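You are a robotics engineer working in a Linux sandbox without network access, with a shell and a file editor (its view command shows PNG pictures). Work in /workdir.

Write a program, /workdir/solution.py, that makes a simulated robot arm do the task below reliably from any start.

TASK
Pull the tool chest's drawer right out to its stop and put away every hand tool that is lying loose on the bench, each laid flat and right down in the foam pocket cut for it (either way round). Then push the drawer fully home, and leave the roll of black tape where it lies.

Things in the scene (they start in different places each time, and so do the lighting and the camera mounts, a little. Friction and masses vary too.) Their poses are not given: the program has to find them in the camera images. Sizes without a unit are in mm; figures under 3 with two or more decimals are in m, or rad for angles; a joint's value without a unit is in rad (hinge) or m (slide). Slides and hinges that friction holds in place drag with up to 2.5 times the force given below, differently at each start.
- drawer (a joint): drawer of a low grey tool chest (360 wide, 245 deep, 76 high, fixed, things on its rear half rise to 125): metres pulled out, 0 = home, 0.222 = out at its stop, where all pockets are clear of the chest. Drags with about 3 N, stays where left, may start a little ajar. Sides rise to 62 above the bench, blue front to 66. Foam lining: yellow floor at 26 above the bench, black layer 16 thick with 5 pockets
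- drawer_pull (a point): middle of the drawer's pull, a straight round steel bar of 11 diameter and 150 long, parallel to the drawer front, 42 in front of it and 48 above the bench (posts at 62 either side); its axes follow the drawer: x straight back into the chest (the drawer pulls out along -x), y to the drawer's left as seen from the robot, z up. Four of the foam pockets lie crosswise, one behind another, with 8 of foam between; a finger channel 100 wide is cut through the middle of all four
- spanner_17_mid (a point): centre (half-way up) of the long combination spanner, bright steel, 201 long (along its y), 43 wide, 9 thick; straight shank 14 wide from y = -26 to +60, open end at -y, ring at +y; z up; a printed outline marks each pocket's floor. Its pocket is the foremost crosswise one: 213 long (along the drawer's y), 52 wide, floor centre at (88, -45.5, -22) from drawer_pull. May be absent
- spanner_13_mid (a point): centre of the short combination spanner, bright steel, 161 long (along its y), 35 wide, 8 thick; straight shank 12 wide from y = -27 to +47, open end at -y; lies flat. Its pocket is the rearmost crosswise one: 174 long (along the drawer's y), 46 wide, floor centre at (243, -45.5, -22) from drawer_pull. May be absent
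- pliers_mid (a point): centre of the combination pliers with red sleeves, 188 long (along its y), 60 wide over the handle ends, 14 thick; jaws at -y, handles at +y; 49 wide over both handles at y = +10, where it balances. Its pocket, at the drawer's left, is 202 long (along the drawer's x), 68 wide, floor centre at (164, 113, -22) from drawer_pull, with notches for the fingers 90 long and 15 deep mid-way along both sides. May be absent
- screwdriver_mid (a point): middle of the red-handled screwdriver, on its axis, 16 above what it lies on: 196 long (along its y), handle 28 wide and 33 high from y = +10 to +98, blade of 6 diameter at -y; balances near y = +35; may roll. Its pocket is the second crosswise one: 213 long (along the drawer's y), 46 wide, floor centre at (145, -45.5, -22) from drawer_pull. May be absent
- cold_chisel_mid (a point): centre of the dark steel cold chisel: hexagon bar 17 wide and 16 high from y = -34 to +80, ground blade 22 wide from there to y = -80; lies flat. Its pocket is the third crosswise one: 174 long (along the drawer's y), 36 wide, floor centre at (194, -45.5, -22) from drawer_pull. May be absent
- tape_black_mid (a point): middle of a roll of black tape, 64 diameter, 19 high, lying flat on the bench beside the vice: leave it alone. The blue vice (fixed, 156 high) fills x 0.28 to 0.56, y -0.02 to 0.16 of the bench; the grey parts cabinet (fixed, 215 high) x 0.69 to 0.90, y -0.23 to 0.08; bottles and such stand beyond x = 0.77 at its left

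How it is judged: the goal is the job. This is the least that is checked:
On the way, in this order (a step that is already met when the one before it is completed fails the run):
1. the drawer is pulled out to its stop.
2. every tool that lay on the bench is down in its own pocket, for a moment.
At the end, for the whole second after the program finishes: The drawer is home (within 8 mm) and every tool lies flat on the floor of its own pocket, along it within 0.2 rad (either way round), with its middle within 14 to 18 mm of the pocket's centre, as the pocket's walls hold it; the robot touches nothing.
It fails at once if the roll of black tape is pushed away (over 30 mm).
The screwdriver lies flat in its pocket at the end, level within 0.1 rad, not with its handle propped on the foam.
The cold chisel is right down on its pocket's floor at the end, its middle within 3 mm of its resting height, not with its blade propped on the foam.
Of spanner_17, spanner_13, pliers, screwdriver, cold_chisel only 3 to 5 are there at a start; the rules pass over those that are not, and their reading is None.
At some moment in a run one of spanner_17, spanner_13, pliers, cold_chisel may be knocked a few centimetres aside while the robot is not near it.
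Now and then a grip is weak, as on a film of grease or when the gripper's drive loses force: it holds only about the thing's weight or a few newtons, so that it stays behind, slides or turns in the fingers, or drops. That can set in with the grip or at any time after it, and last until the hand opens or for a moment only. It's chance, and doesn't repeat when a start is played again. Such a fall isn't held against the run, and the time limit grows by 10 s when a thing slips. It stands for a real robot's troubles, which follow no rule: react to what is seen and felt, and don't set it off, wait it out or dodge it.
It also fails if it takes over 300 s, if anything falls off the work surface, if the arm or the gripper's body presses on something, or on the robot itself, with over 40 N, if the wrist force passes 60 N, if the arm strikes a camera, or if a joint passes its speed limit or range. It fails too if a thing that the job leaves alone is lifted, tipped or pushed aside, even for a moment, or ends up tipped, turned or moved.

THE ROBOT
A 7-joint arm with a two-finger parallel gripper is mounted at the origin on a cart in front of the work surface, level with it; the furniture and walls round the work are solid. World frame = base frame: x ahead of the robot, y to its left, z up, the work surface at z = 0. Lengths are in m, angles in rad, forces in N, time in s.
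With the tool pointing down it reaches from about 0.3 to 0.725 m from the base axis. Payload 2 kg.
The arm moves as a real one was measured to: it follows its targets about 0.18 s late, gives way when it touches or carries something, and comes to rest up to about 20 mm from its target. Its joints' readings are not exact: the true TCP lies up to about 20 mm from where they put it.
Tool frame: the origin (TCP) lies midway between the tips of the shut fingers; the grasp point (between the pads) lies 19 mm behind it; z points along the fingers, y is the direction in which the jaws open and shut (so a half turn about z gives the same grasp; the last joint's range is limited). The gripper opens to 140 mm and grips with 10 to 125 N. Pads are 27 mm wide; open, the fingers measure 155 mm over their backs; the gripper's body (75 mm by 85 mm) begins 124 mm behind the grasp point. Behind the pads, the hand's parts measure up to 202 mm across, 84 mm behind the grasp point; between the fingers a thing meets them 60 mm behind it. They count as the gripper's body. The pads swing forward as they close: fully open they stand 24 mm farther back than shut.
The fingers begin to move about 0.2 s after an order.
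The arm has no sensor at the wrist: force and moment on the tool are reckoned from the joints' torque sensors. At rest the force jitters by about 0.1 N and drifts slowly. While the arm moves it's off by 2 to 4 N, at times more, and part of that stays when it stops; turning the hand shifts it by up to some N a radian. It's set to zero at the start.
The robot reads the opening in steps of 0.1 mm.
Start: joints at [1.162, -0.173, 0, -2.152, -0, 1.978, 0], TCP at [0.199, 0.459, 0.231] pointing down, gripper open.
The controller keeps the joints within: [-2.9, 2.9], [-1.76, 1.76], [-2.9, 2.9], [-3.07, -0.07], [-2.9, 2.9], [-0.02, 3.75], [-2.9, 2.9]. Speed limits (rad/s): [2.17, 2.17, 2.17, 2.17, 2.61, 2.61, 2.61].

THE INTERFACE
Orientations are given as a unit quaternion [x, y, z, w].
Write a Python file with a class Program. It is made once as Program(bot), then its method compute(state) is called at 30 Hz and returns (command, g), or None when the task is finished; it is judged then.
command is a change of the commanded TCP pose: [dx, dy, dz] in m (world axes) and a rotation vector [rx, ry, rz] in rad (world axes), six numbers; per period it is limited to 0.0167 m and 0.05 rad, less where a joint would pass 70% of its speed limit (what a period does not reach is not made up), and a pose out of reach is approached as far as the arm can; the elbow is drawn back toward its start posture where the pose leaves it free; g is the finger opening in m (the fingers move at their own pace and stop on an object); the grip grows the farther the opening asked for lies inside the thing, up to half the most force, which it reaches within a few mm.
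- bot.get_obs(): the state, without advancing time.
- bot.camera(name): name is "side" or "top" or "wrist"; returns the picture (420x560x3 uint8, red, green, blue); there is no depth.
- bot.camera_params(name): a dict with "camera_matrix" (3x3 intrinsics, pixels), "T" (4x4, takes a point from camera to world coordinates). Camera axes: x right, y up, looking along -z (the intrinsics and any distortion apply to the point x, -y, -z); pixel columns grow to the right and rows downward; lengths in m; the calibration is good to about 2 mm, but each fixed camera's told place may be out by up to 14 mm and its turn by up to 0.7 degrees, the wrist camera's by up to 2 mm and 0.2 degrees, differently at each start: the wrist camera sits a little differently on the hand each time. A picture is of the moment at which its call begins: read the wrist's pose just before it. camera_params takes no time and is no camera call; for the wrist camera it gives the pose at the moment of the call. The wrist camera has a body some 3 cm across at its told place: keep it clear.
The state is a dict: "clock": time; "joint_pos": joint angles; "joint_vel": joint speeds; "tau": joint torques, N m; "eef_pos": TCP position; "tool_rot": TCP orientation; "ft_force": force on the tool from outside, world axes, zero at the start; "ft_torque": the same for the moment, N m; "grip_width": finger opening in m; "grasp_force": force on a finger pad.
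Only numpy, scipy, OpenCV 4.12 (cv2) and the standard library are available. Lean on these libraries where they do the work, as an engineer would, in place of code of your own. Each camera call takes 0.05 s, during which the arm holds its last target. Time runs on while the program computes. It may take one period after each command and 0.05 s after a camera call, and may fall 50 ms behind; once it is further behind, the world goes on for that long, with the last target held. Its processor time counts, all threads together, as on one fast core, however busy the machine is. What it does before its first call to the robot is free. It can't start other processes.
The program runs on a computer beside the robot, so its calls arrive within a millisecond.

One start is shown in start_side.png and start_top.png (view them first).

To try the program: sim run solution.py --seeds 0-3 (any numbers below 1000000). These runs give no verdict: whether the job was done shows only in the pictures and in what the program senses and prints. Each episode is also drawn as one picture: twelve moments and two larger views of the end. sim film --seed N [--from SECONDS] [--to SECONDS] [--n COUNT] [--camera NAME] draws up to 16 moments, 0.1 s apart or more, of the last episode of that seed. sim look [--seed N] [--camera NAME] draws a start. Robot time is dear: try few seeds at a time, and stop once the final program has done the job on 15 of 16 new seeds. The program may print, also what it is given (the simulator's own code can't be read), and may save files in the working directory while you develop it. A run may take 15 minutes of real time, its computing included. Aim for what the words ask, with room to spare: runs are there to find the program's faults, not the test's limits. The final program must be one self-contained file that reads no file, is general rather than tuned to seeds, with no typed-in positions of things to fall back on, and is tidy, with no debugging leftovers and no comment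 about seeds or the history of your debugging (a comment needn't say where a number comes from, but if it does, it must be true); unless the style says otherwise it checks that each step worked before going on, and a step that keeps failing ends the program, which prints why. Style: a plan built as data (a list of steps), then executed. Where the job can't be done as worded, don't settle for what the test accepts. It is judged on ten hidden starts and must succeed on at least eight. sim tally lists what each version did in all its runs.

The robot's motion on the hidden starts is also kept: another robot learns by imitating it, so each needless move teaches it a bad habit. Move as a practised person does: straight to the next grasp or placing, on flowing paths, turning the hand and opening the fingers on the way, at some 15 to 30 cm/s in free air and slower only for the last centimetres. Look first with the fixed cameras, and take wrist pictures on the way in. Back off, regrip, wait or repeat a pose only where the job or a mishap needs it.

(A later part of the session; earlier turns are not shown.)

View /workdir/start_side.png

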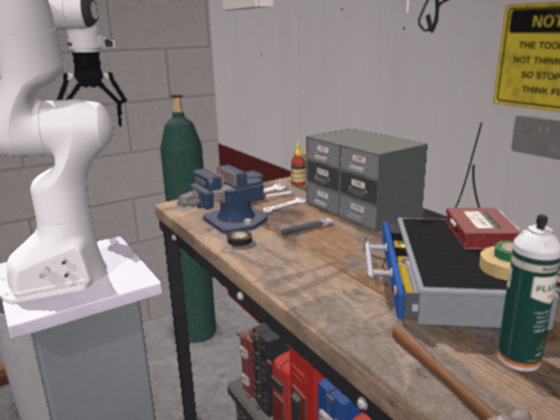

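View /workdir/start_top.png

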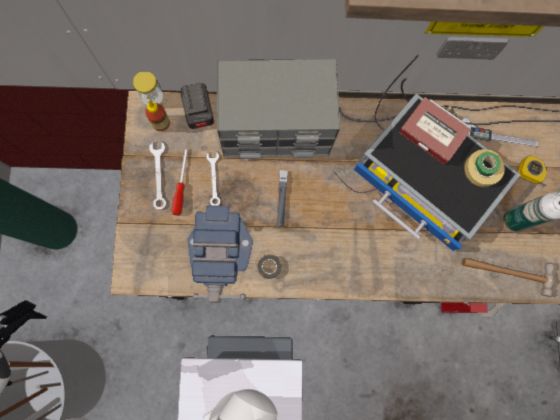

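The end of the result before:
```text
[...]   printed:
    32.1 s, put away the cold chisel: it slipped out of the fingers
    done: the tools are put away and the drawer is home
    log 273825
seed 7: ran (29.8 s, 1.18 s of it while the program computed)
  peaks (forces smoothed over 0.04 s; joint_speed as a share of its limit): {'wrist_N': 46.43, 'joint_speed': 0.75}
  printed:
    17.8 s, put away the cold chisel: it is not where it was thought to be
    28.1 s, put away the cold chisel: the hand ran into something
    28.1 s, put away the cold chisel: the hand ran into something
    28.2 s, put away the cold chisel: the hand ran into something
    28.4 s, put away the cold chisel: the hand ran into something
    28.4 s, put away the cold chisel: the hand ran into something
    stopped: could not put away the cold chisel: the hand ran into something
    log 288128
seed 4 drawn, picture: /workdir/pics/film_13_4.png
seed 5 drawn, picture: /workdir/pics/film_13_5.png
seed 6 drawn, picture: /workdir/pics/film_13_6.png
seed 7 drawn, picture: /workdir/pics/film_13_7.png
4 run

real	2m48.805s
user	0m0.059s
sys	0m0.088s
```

```bash
cd /workdir/dev; python3 rep.py 5 0 16 | cut -c1-120; cp a.png a5.png; python3 rep.py 7 0 0.1| cut -c1-120; python3 rep.py 4 33 45 | cut -c1-120;  python3 rep.py 4 9 20 | cut -c1-120;python3 rep.py 4 33 45 >/dev/null
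```

View /workdir/dev/a5.png

View /workdir/dev/a.png

View /workdir/dev/b.png

```text
  0.0 # 0 pull          0.99 [ 554.9 -409.9   -0. ] [-0.685  0.     0.   ] d [ 4.9 -9.9 -0. ] 55ms
  0.0 # 0 chest         0.79 [ 559.3 -408.1    0. ] [-0.685 -0.    -0.   ] d [4.3 1.8 0. ] 12ms
  0.0 # 0 long spanner  0.96 [638.5 166.   -0. ] [0.108 0.    0.   ] d [ 98.5 126.   -0. ] 60ms
  0.0 # 0 screwdriver   0.50 [753.3 353.3  -0. ] [-0.154  0.    -0.   ] d [213.3 313.3  -0. ] 77ms
  0.0 # 0 cold chisel   0.82 [612.9  85.1  -0. ] [-3.041 -0.     0.   ] d [72.9 45.1 -0. ] 80ms
  0.0 # 0 short spanner 0.72 [633.7  87.1   0. ] [ 0.107 -0.     0.   ] d [93.7 47.1  0. ] 88ms
  0.0 # 0 pliers        0.99 [426.5 263.6  -0. ] [-0.007  0.    -0.   ] d [-113.5  223.6   -0. ] 60ms
  0.0 # 0 short spanner 0.32 [633.8  80.6   0. ] [ 0.202 -0.     0.   ] d [93.8 40.6  0. ] 84ms
  4.5 # 1 pull          0.99 [ 559.2 -427.2    6.5] [-0.683  0.002  0.008] d [  4.3 -17.2   6.5] 16ms
  4.5 # 1 chest         0.93 [ 558.1 -436.     0. ] [-0.683  0.    -0.   ] d [ 0.4 -9.4  0. ] 10ms
  4.9 # 2 pull          0.99 [ 556.  -424.2    0.6] [-0.689  0.004 -0.01 ] d [0.  1.  0.6] 18ms
  4.9 # 2 chest         1.00 [ 542.2 -444.4    0. ] [-0.683  0.    -0.   ] d [-20.7 -15.2   0. ] 8ms
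  8.8 # 3 pull          0.98 [ 388.1 -280.5   -1.3] [-0.68   0.004  0.007] d [ 3.1  2.9 -1.3] 16ms
  8.8 # 3 chest         0.00 [ 540.9 -441.3    0. ] [-0.679  0.     0.   ] d [-21. -21.   0.] 8ms
  8.8 # 4 cold chisel   0.82 [616.9  75.3  -0. ] [-3.043 -0.     0.   ] d [-0.1 -0.1 -0. ] 28ms
  9.6 # 5 pockets       0.79 [ 388.8 -283.5   -3.5] [-0.685 -0.04  -0.011] d [-0.1 -3.  -3.5] 18ms
 11.2 # 6 cold chisel   0.36 [635.4  73.9  -0. ] [-3.097 -0.    -0.   ] d [18.5 -1.3  0. ] 10ms
 11.2 # 6 cold chisel   0.42 [622.4 153.3  -0. ] [-3.011 -0.    -0.   ] d [ 5.5 78.1  0. ] 28ms
 11.7 # 7 cold chisel   0.43 [617.9  82.2   0. ] [-3.047  0.    -0.   ] d [1.1 6.9 0. ] 14ms
 11.7 # 7 cold chisel   0.40 [622.5 154.3   0. ] [-3.02 -0.   -0.  ] d [ 5.6 79.   0. ] 26ms
 12.2 # 8 cold chisel   0.44 [618.1  82.4   0. ] [-3.056  0.    -0.   ] d [1.2 7.2 0. ] 14ms
 12.2 # 8 cold chisel   0.53 [648.  157.2  -0. ] [-6.18 -0.   -0.  ] d [31.1 82.  -0. ] 88ms
 12.2 # 8 cold chisel   0.82 [758.7  54.   35. ] [0.023 0.    0.   ] d [141.8 -21.3   0. ] 88ms
 12.2 # 8 cold chisel   0.56 [649.6 -17.2 130. ] [-4.683  0.    -0.   ] d [ 32.8 -92.5  -0. ] 90ms
 12.5 # 9 pockets       0.00 [ 371.4 -290.8    0. ] [-0.713  0.     0.   ] d [-12. -12.   0.] 20ms
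 12.5 # 9 pockets       0.00 [ 302.4 -359.8    0. ] [-0.693  0.     0.   ] d [-81. -81.   0.] 16ms
 14.1 #10 cold chisel   0.43 [790.4  52.5  35. ] [ 0.025  0.    -0.   ] d [31.7 -1.5  0. ] 10ms
 14.1 #10 cold chisel   0.43 [642.4  82.6  35. ] [ 0.099  0.    -0.   ] d [-116.3   28.6    0. ] 29ms
 14.7 #11 cold chisel   0.40 [777.4  53.   35. ] [0.015 0.    0.   ] d [18.7 -1.  -0. ] 12ms
 14.7 #11 cold chisel   0.57 [852.7 166.1  35. ] [ 0.236 -0.    -0.   ] d [ 94.  112.1  -0. ] 26ms
 15.3 #12 cold chisel   0.40 [777.5  53.3  35. ] [ 0.021 -0.     0.   ] d [18.8 -0.7  0. ] 12ms
 15.3 #12 cold chisel   0.48 [633.9 156.1  -0. ] [-3.026 -0.     0.   ] d [-124.8  102.1   -0. ] 91ms
 15.3 #12 cold chisel   0.64 [ 701.9 -134.8   35. ] [1.558 0.    0.   ] d [ -56.8 -188.8   -0. ] 84ms
 15.3 #12 cold chisel   0.63 [ 699.8 -146.8  130. ] [-1.583 -0.    -0.   ] d [ -58.9 -200.8   -0. ] 86ms
cal [ 0.0006  0.0039 -0.0031 -0.0044  0.0116 -0.0133 -0.0027 -0.0003 -0.0005 -0.0001  0.     -0.0001  0.0003] out 0.222
  0.0 # 0 pull          0.99 [ 556.6 -403.6    0. ] [-0.679 -0.    -0.   ] d [ 6.6 -3.6  0. ] 56ms
  0.0 # 0 chest         0.81 [ 565.4 -407.8   -0. ] [-0.679  0.     0.   ] d [ 8.8 -4.2 -0. ] 8ms
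  0.0 # 0 long spanner  0.71 [613.8  97.5   0. ] [-3.145 -0.    -0.   ] d [73.8 57.5  0. ] 67ms
  0.0 # 0 screwdriver   0.99 [657.8 264.7  -0. ] [-0.141 -0.    -0.   ] d [117.8 224.7  -0. ] 80ms
  0.0 # 0 cold chisel   0.81 [611.8  97.   -0. ] [-3.144 -0.     0.   ] d [71.8 57.  -0. ] 80ms
  0.0 # 0 short spanner 0.73 [632.3  97.6   0. ] [-0.006 -0.     0.   ] d [92.3 57.6  0. ] 84ms
  0.0 # 0 pliers        1.00 [594.7 -98.    0. ] [ 0.075 -0.    -0.   ] d [  54.7 -138.     0. ] 67ms
  0.0 # 0 long spanner  0.22 [608.2  87.5  -0. ] [ 0.1  0.  -0. ] d [68.2 47.5 -0. ] 64ms
  0.0 # 0 short spanner 0.33 [750.3   6.5  -0. ] [ 1.698 -0.     0.   ] d [210.3 -33.5  -0. ] 99ms
cal [0. 0. 0. 0. 0. 0. 0. 0. 0. 0. 0. 0. 0.] out 0.009433265352509957
 37.1 #23 pockets       0.75 [ 391.4 -283.1   -4. ] [-0.709 -0.02   0.002] d [-0.3 -1.2 -4. ] 18ms
 37.1 #23 pliers        0.94 [ 3.5  0.4 -2. ] [ 0.013  0.014 -0.001] d [ 1.3  0.4 -0.7] 12ms
 37.5 #24 pockets       0.80 [ 392.6 -280.2   -2.9] [-0.713 -0.018 -0.   ] d [ 1.3  0.1 -2.9] 16ms
 37.5 #24 pliers        0.91 [ 3.6  0.2 -2.1] [ 0.011  0.014 -0.001] d [ 0.1 -0.2 -0.8] 16ms
 38.7 #25 pliers        0.88 [ 590.9 -298.    25.5] [-0.708  0.005  0.001] d [ 0.   0.  -0.5] 16ms
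 40.7 #26 pull          0.78 [ 392.  -278.9    1.2] [-0.708 -0.005  0.009] d [-0.3  0.2  1.2] 20ms
 40.7 #26 chest         0.33 [ 570.  -408.5    0. ] [-0.702  0.    -0.   ] d [ 9.3 14.8  0. ] 8ms
 41.1 #27 pull          0.71 [ 392.  -279.9   -1.2] [-0.709 -0.003 -0.005] d [-0.1 -1.  -1.2] 17ms
 41.1 #27 chest         0.00 [ 539.6 -444.7    0. ] [-0.707  0.     0.   ] d [-21. -21.   0.] 8ms
 41.8 #28 pull          0.64 [ 391.9 -280.    -2.2] [-0.712  0.015 -0.01 ] d [-0.  -0.6 -2.2] 17ms
 41.8 #28 chest         0.00 [ 540.1 -444.8    0. ] [-0.707  0.     0.   ] d [-21. -21.   0.] 12ms
 42.0 #29 pull          0.60 [ 393.2 -283.6    1.5] [-0.718 -0.004 -0.061] d [ 0.8 -4.   1.5] 20ms
 42.0 #29 chest         0.00 [ 540.9 -446.3    0. ] [-0.707  0.     0.   ] d [-21. -21.   0.] 8ms
 42.3 #30 pull          0.66 [ 395.1 -282.    -0.6] [-0.706  0.001 -0.013] d [ 2.  -0.9 -0.6] 16ms
 42.3 #30 chest         0.00 [ 542.  -446.8    0. ] [-0.707  0.     0.   ] d [-21. -21.   0.] 8ms
cal [ 0.0002  0.0025  0.0039 -0.003   0.0172 -0.0217 -0.0113  0.0005 -0.0011  0.0001  0.     -0.0003  0.0006] out 0.222
  9.7 # 5 pockets       0.80 [ 395.4 -288.6   -2.4] [-0.702 -0.038 -0.003] d [-0.9 -3.3 -2.4] 21ms
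 10.6 # 6 long spanner  0.86 [ 591.  -107.9   -0. ] [-0.002  0.     0.   ] d [-2.9  2.6 -0. ] 14ms
 10.9 # 7 long spanner  0.80 [ 591.1 -107.8   -0. ] [-0.005  0.     0.   ] d [ 0.1  0.1 -0. ] 13ms
 13.2 # 8 long spanner  0.94 [ 590.3 -108.    -1.9] [-0.01   0.049  0.01 ] d [-0.7 -0.9 -1.9] 16ms
 13.2 # 9 long spanner  0.95 [ 590.4 -108.1   -1.9] [-0.011  0.048  0.014] d [ 0.1 -0.1 -0. ] 12ms
 14.1 #10 long spanner  0.92 [ 590.7 -107.6   -1.6] [-0.009  0.042  0.01 ] d [0.3 0.5 0.3] 16ms
 18.0 #11 pockets       0.86 [ 391.3 -286.4   -5.7] [-0.717 -0.021 -0.001] d [ 0.4 -2.8 -5.7] 22ms
 18.0 #11 long spanner  0.72 [-2.   1.8 -3.6] [0.026 0.014 0.001] d [1.  1.8 0. ] 16ms
 18.3 #12 pockets       0.93 [ 391.5 -282.3   -4.9] [-0.713 -0.022  0.009] d [ 0.8 -1.3 -4.9] 17ms
 18.3 #12 long spanner  0.75 [-2.   2.  -3.7] [0.027 0.024 0.   ] d [ 0.   0.2 -0. ] 16ms
 19.6 #13 long spanner  0.71 [ 428.3 -373.9   24.1] [ 0.83   0.034 -0.   ] d [ 1.8 -1.3 -1.9] 16ms
 19.6 #14 cold chisel   0.99 [645.6  75.9   0. ] [-0.013 -0.    -0.   ] d [-0.   0.1 -0. ] 26ms
cal [ 0.0005  0.0007 -0.0014 -0.0031  0.0142 -0.0243 -0.0029 -0.0003 -0.0011 -0.0002  0.0001 -0.0001  0.0005] out 0.222
Traceback (most recent call last):
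  File "/workdir/dev/rep.py", line 8, in <module>
    plot(t,[('pose',P[:,:3]),('speed',np.linalg.norm(np.gradient([l[0]['eef_pos'] for l in log],t,axis=0),axis=1)),('err',np.clip(E[:,:3]*1000,-10,10)),('rot',np.clip(E[:,3:],-.04,.04)),('F',[l[0]['ft_force'] for l in log]),('g',[[l[4],l[0]['grip_width'],l[0]['grasp_force']/1000] for l in log])],'/workdir/dev/b.png',H=220)
                                                     ~~~~~~~~~~~^^^^^^^^^^^^^^^^^^^^^^^^^^^^^^^^^^^^^^^^^
IndexError: index 0 is out of bounds for axis 0 with size 0
```

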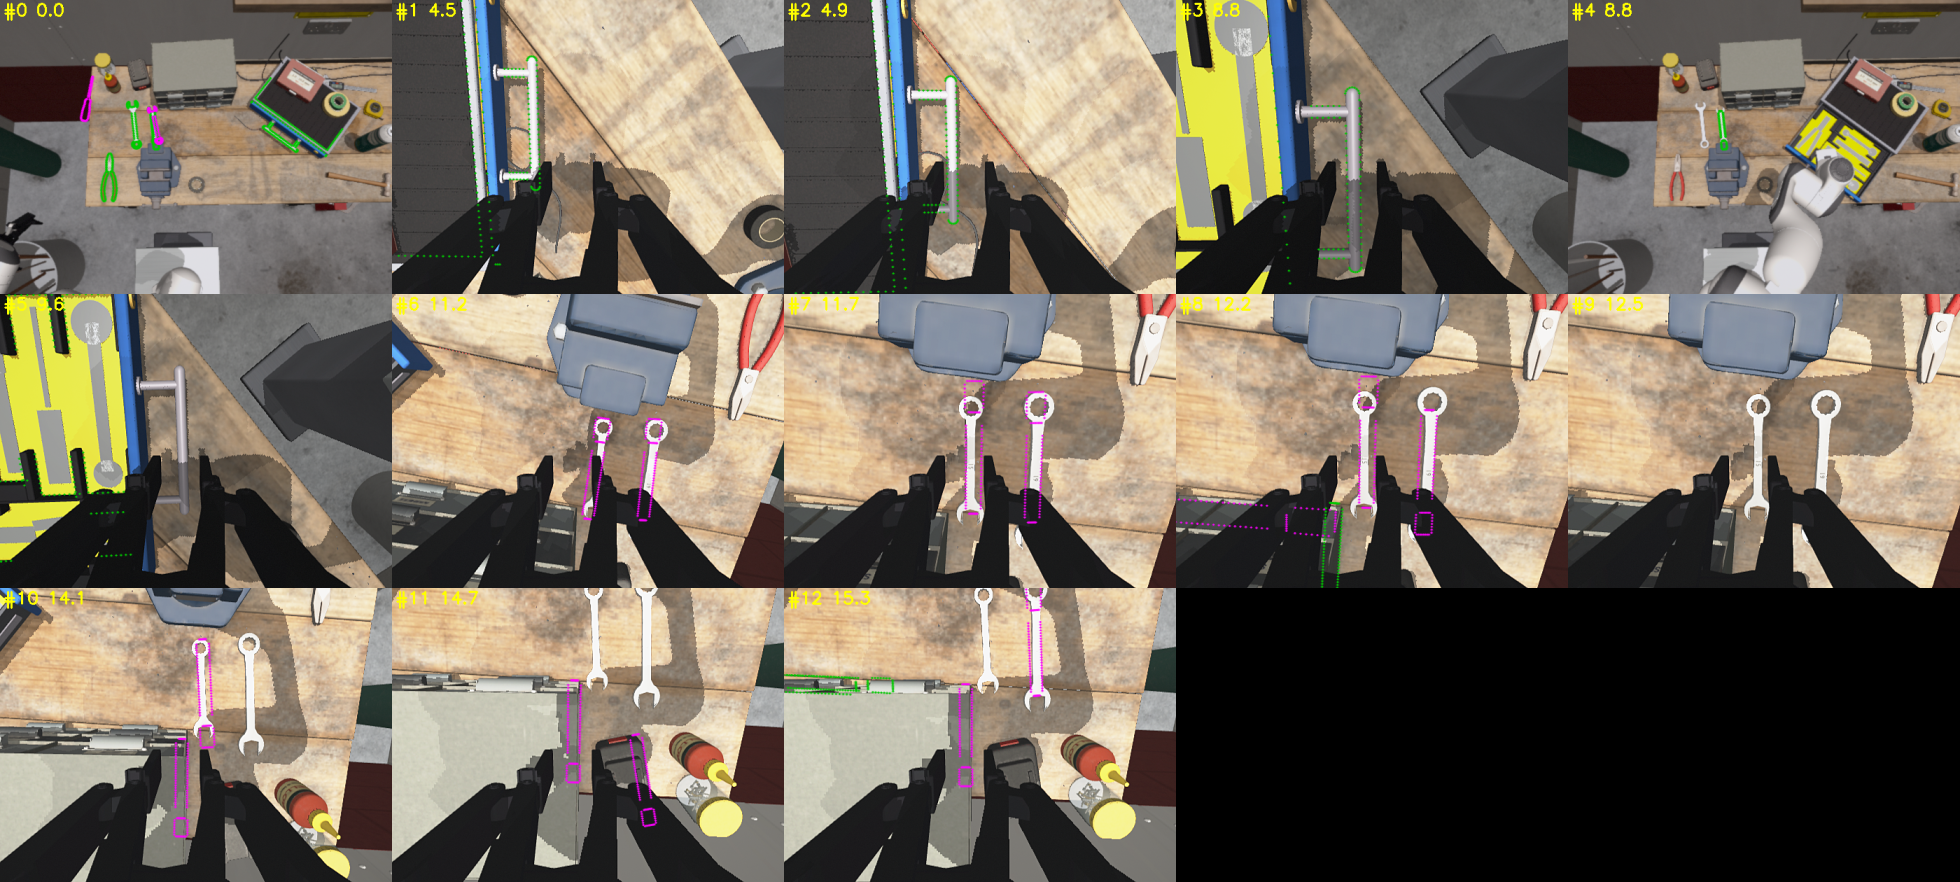

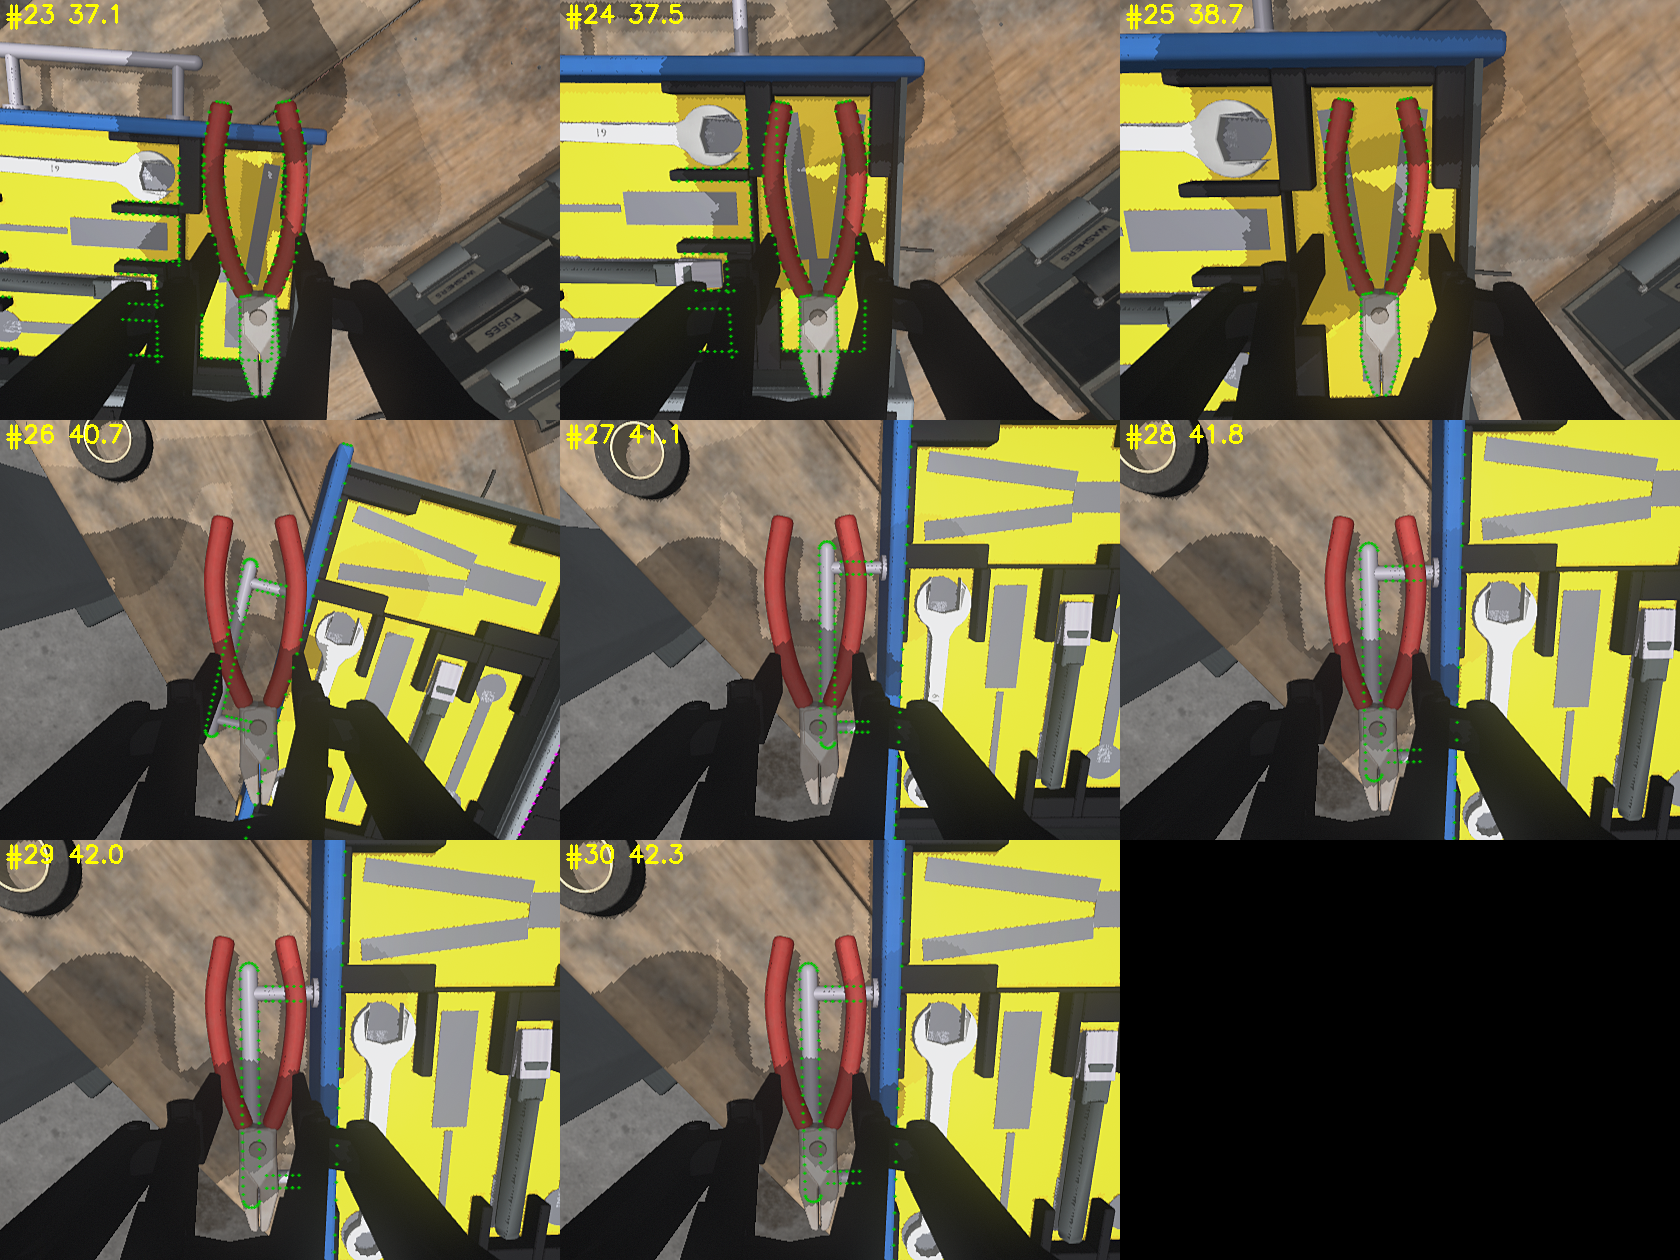

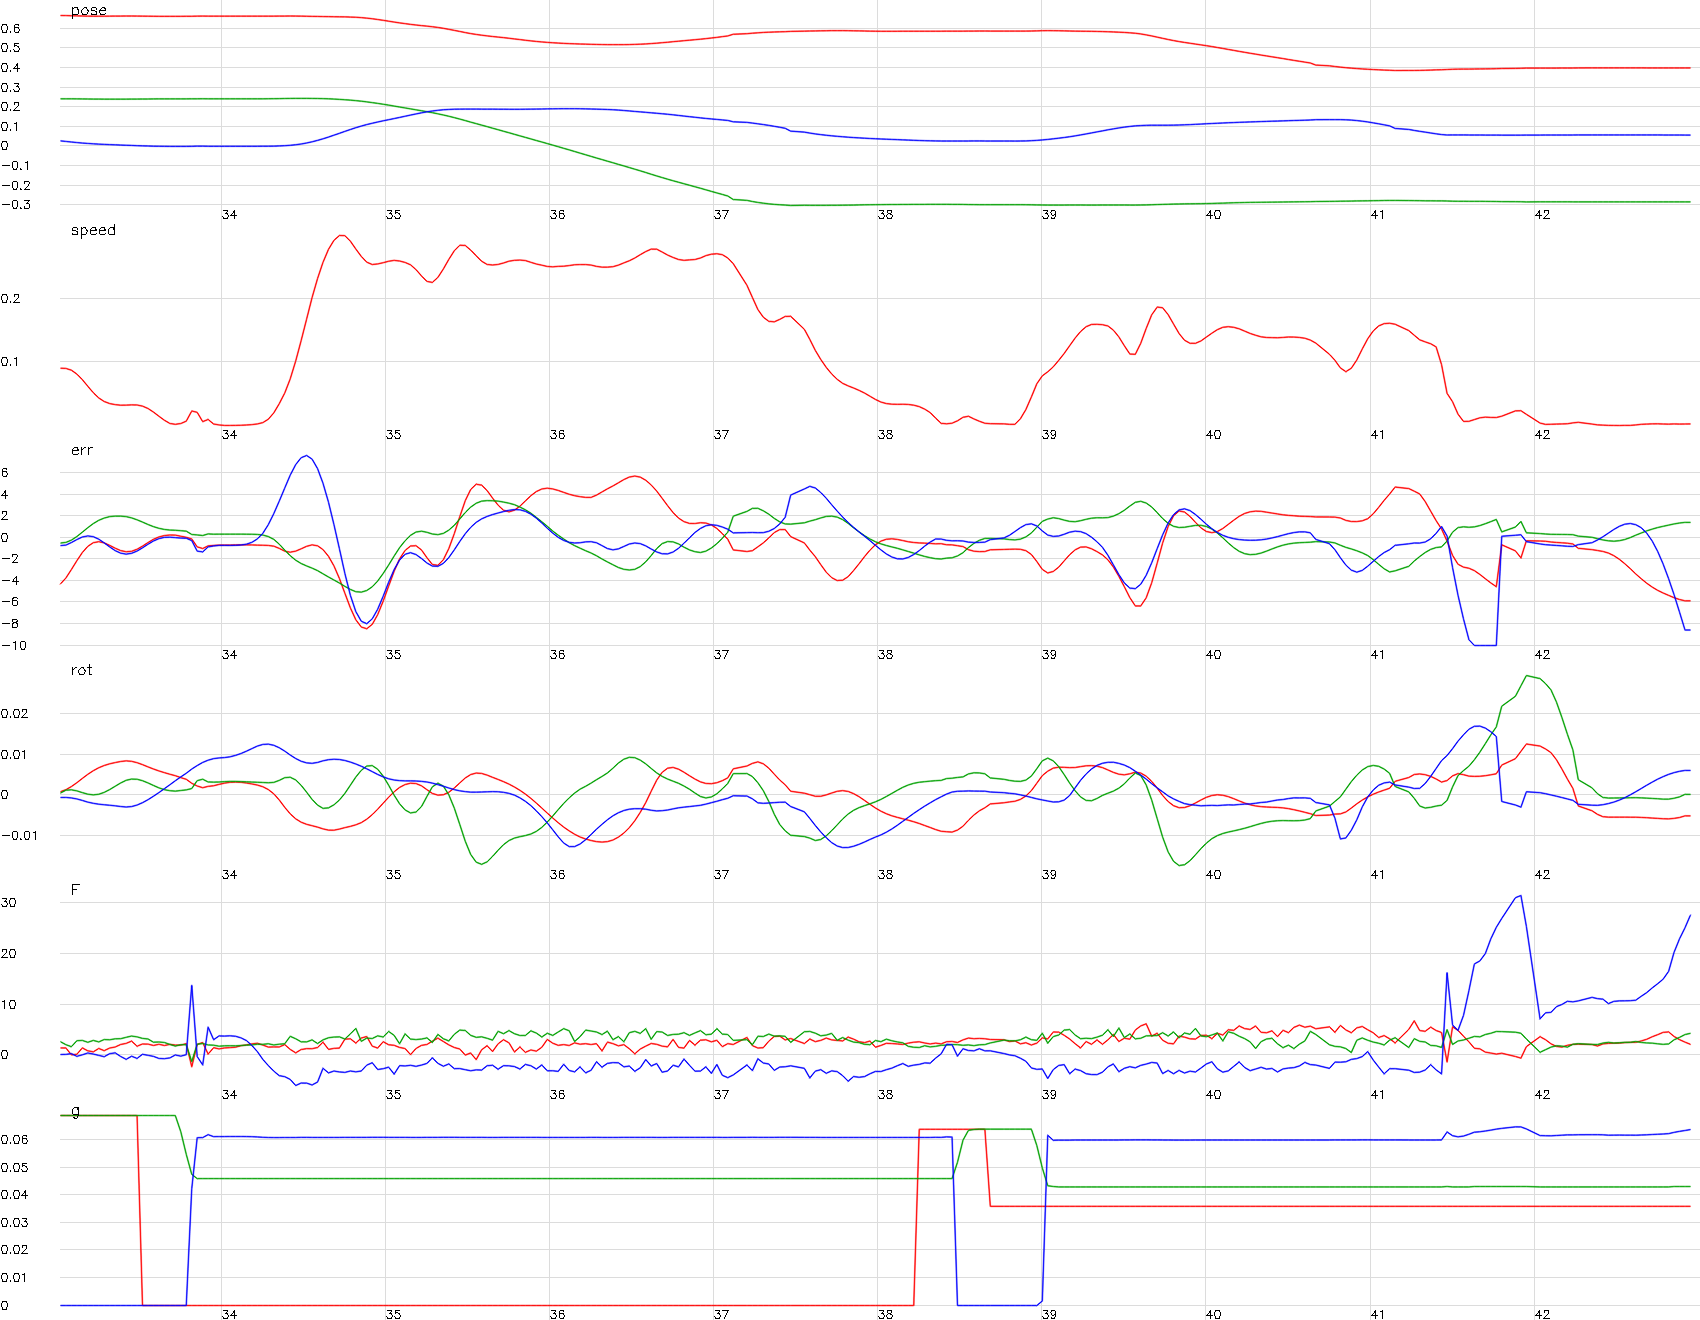

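```bash
cd /workdir/dev; python3 - <<'E'
s=open('ba3.py').read()
s=s[:s.index("    R={}")]+'''    x=r.x;rows=[]
    for o,e in zip(obs,res(r.x,mode,True)):
        if o[7]=='pockets':
            p=x[15+3*names.index(o[0]):][:3];T=fk(o[1]['joint_pos']+x[:7])@X;eye=S.relative(np.r_[p[:2],0,p[2]],np.r_[T[:3,3],0])[:3];ol=S.POCKETS[o[6]]
            tn=((eye[:2]-ol[:,:2])*ol[:,4:6]).sum(1)/(eye[2]-.035)
            rows.append(np.c_[ol[:,:2],ol[:,4:6],tn,-e*(eye[2]-.03)/378*1000])
    return out,np.vstack(rows)
from multiprocessing import Pool
A=Pool(4).map(go,[0,1,3,4,6]);R=np.vstack([a[1] for a in A]);print(''.join(a[0] for a in A))
for a in np.arange(-.7,.7,.1):
    m=(R[:,4]>a)&(R[:,4]<a+.1)
    if m.sum()>10: print(f'{a:.1f} n={m.sum()} {np.median(R[m,5]):.2f} {R[m,5].std():.2f}')
for ax in(0,1):
  for sg in(1,-1):
    m0=R[:,2+ax]*sg>.9
    for v in np.unique(R[m0,ax].round(4)):
        m=m0&(abs(R[:,ax]-v)<1e-4);print('xy'[ax],sg,round(v*1000,1),m.sum(),np.median(R[m,5]).round(2),R[m,5].std().round(2))
'''
open('ba4.py','w').write(s)
E
python3 ba4.py; for s in $(seq 48 99); do f=$(sim look --seed $s --camera top | cut -d' ' -f2); mv $f top/$s.png; done
```

```text
0 255 [ 0.      0.0075  0.0101 -0.0045  0.0203 -0.0115 -0.0152] lag [0. 0.]
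0 254 [ 0.      0.0071  0.0104 -0.0045  0.0201 -0.0117 -0.0151] lag [0.0004 0.    ]
0 252 [-0.      0.0074  0.0099 -0.0045  0.02   -0.0119 -0.015 ] lag [0.0005 0.0019]
1 304 [-0.      0.0055  0.0094 -0.005   0.0204 -0.0105 -0.0167] lag [0. 0.]
1 304 [-0.      0.0054  0.0093 -0.0049  0.0203 -0.0106 -0.0164] lag [0.0002 0.    ]
1 302 [ 0.      0.0054  0.0088 -0.0052  0.02   -0.0107 -0.0164] lag [0.0005 0.0023]
3 218 [-0.      0.0071  0.0116 -0.0036  0.0205 -0.0112 -0.0169] lag [0. 0.]
3 217 [-0.      0.0072  0.0118 -0.0035  0.0203 -0.0115 -0.0168] lag [0.0003 0.    ]
3 213 [ 0.      0.0073  0.0112 -0.0036  0.0201 -0.0117 -0.0165] lag [0.0007 0.0032]
4 475 [ 0.      0.0122  0.0092 -0.0093  0.017   0.0024 -0.0081] lag [-0.  0.]
4 461 [-0.      0.0168  0.0073 -0.0084  0.0173  0.0045 -0.0084] lag [-0.0023  0.    ]
4 461 [-0.      0.0166  0.0074 -0.0086  0.0173  0.0046 -0.0083] lag [-0.0022  0.0012]
6 242 [-0.      0.0088  0.0116 -0.0049  0.0222 -0.0124 -0.0186] lag [0. 0.]
6 242 [ 0.      0.0088  0.0116 -0.0049  0.0222 -0.0124 -0.0186] lag [0. 0.]
6 237 [-0.      0.0081  0.0115 -0.0057  0.0216 -0.0123 -0.0179] lag [0.0008 0.0043]

-0.7 n=197 0.18 0.45
-0.6 n=103 0.33 0.22
-0.5 n=279 0.44 0.32
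-0.4 n=305 0.48 0.25
-0.3 n=453 0.28 0.29
-0.2 n=632 0.18 0.31
-0.1 n=542 0.09 0.27
-0.0 n=243 0.19 0.30
0.1 n=190 0.38 0.26
0.2 n=399 0.50 0.31
0.3 n=112 0.86 0.25
0.4 n=142 0.97 0.33
0.5 n=105 1.03 0.27
0.6 n=20 1.41 0.20
x 1 114.0 494 0.37 0.3
x 1 168.0 466 0.3 0.31
x 1 212.0 218 0.22 0.25
x 1 265.0 58 0.41 0.42
x 1 266.0 261 0.28 0.41
x -1 122.0 520 0.5 0.4
x -1 176.0 272 0.57 0.48
x -1 220.0 192 0.67 0.41
y 1 41.5 89 0.48 0.24
y 1 61.0 252 0.46 0.32
y 1 147.0 72 -0.14 0.4
y -1 -152.0 446 0.12 0.29
y -1 -132.5 327 0.1 0.26
y -1 79.0 108 0.65 0.39
```

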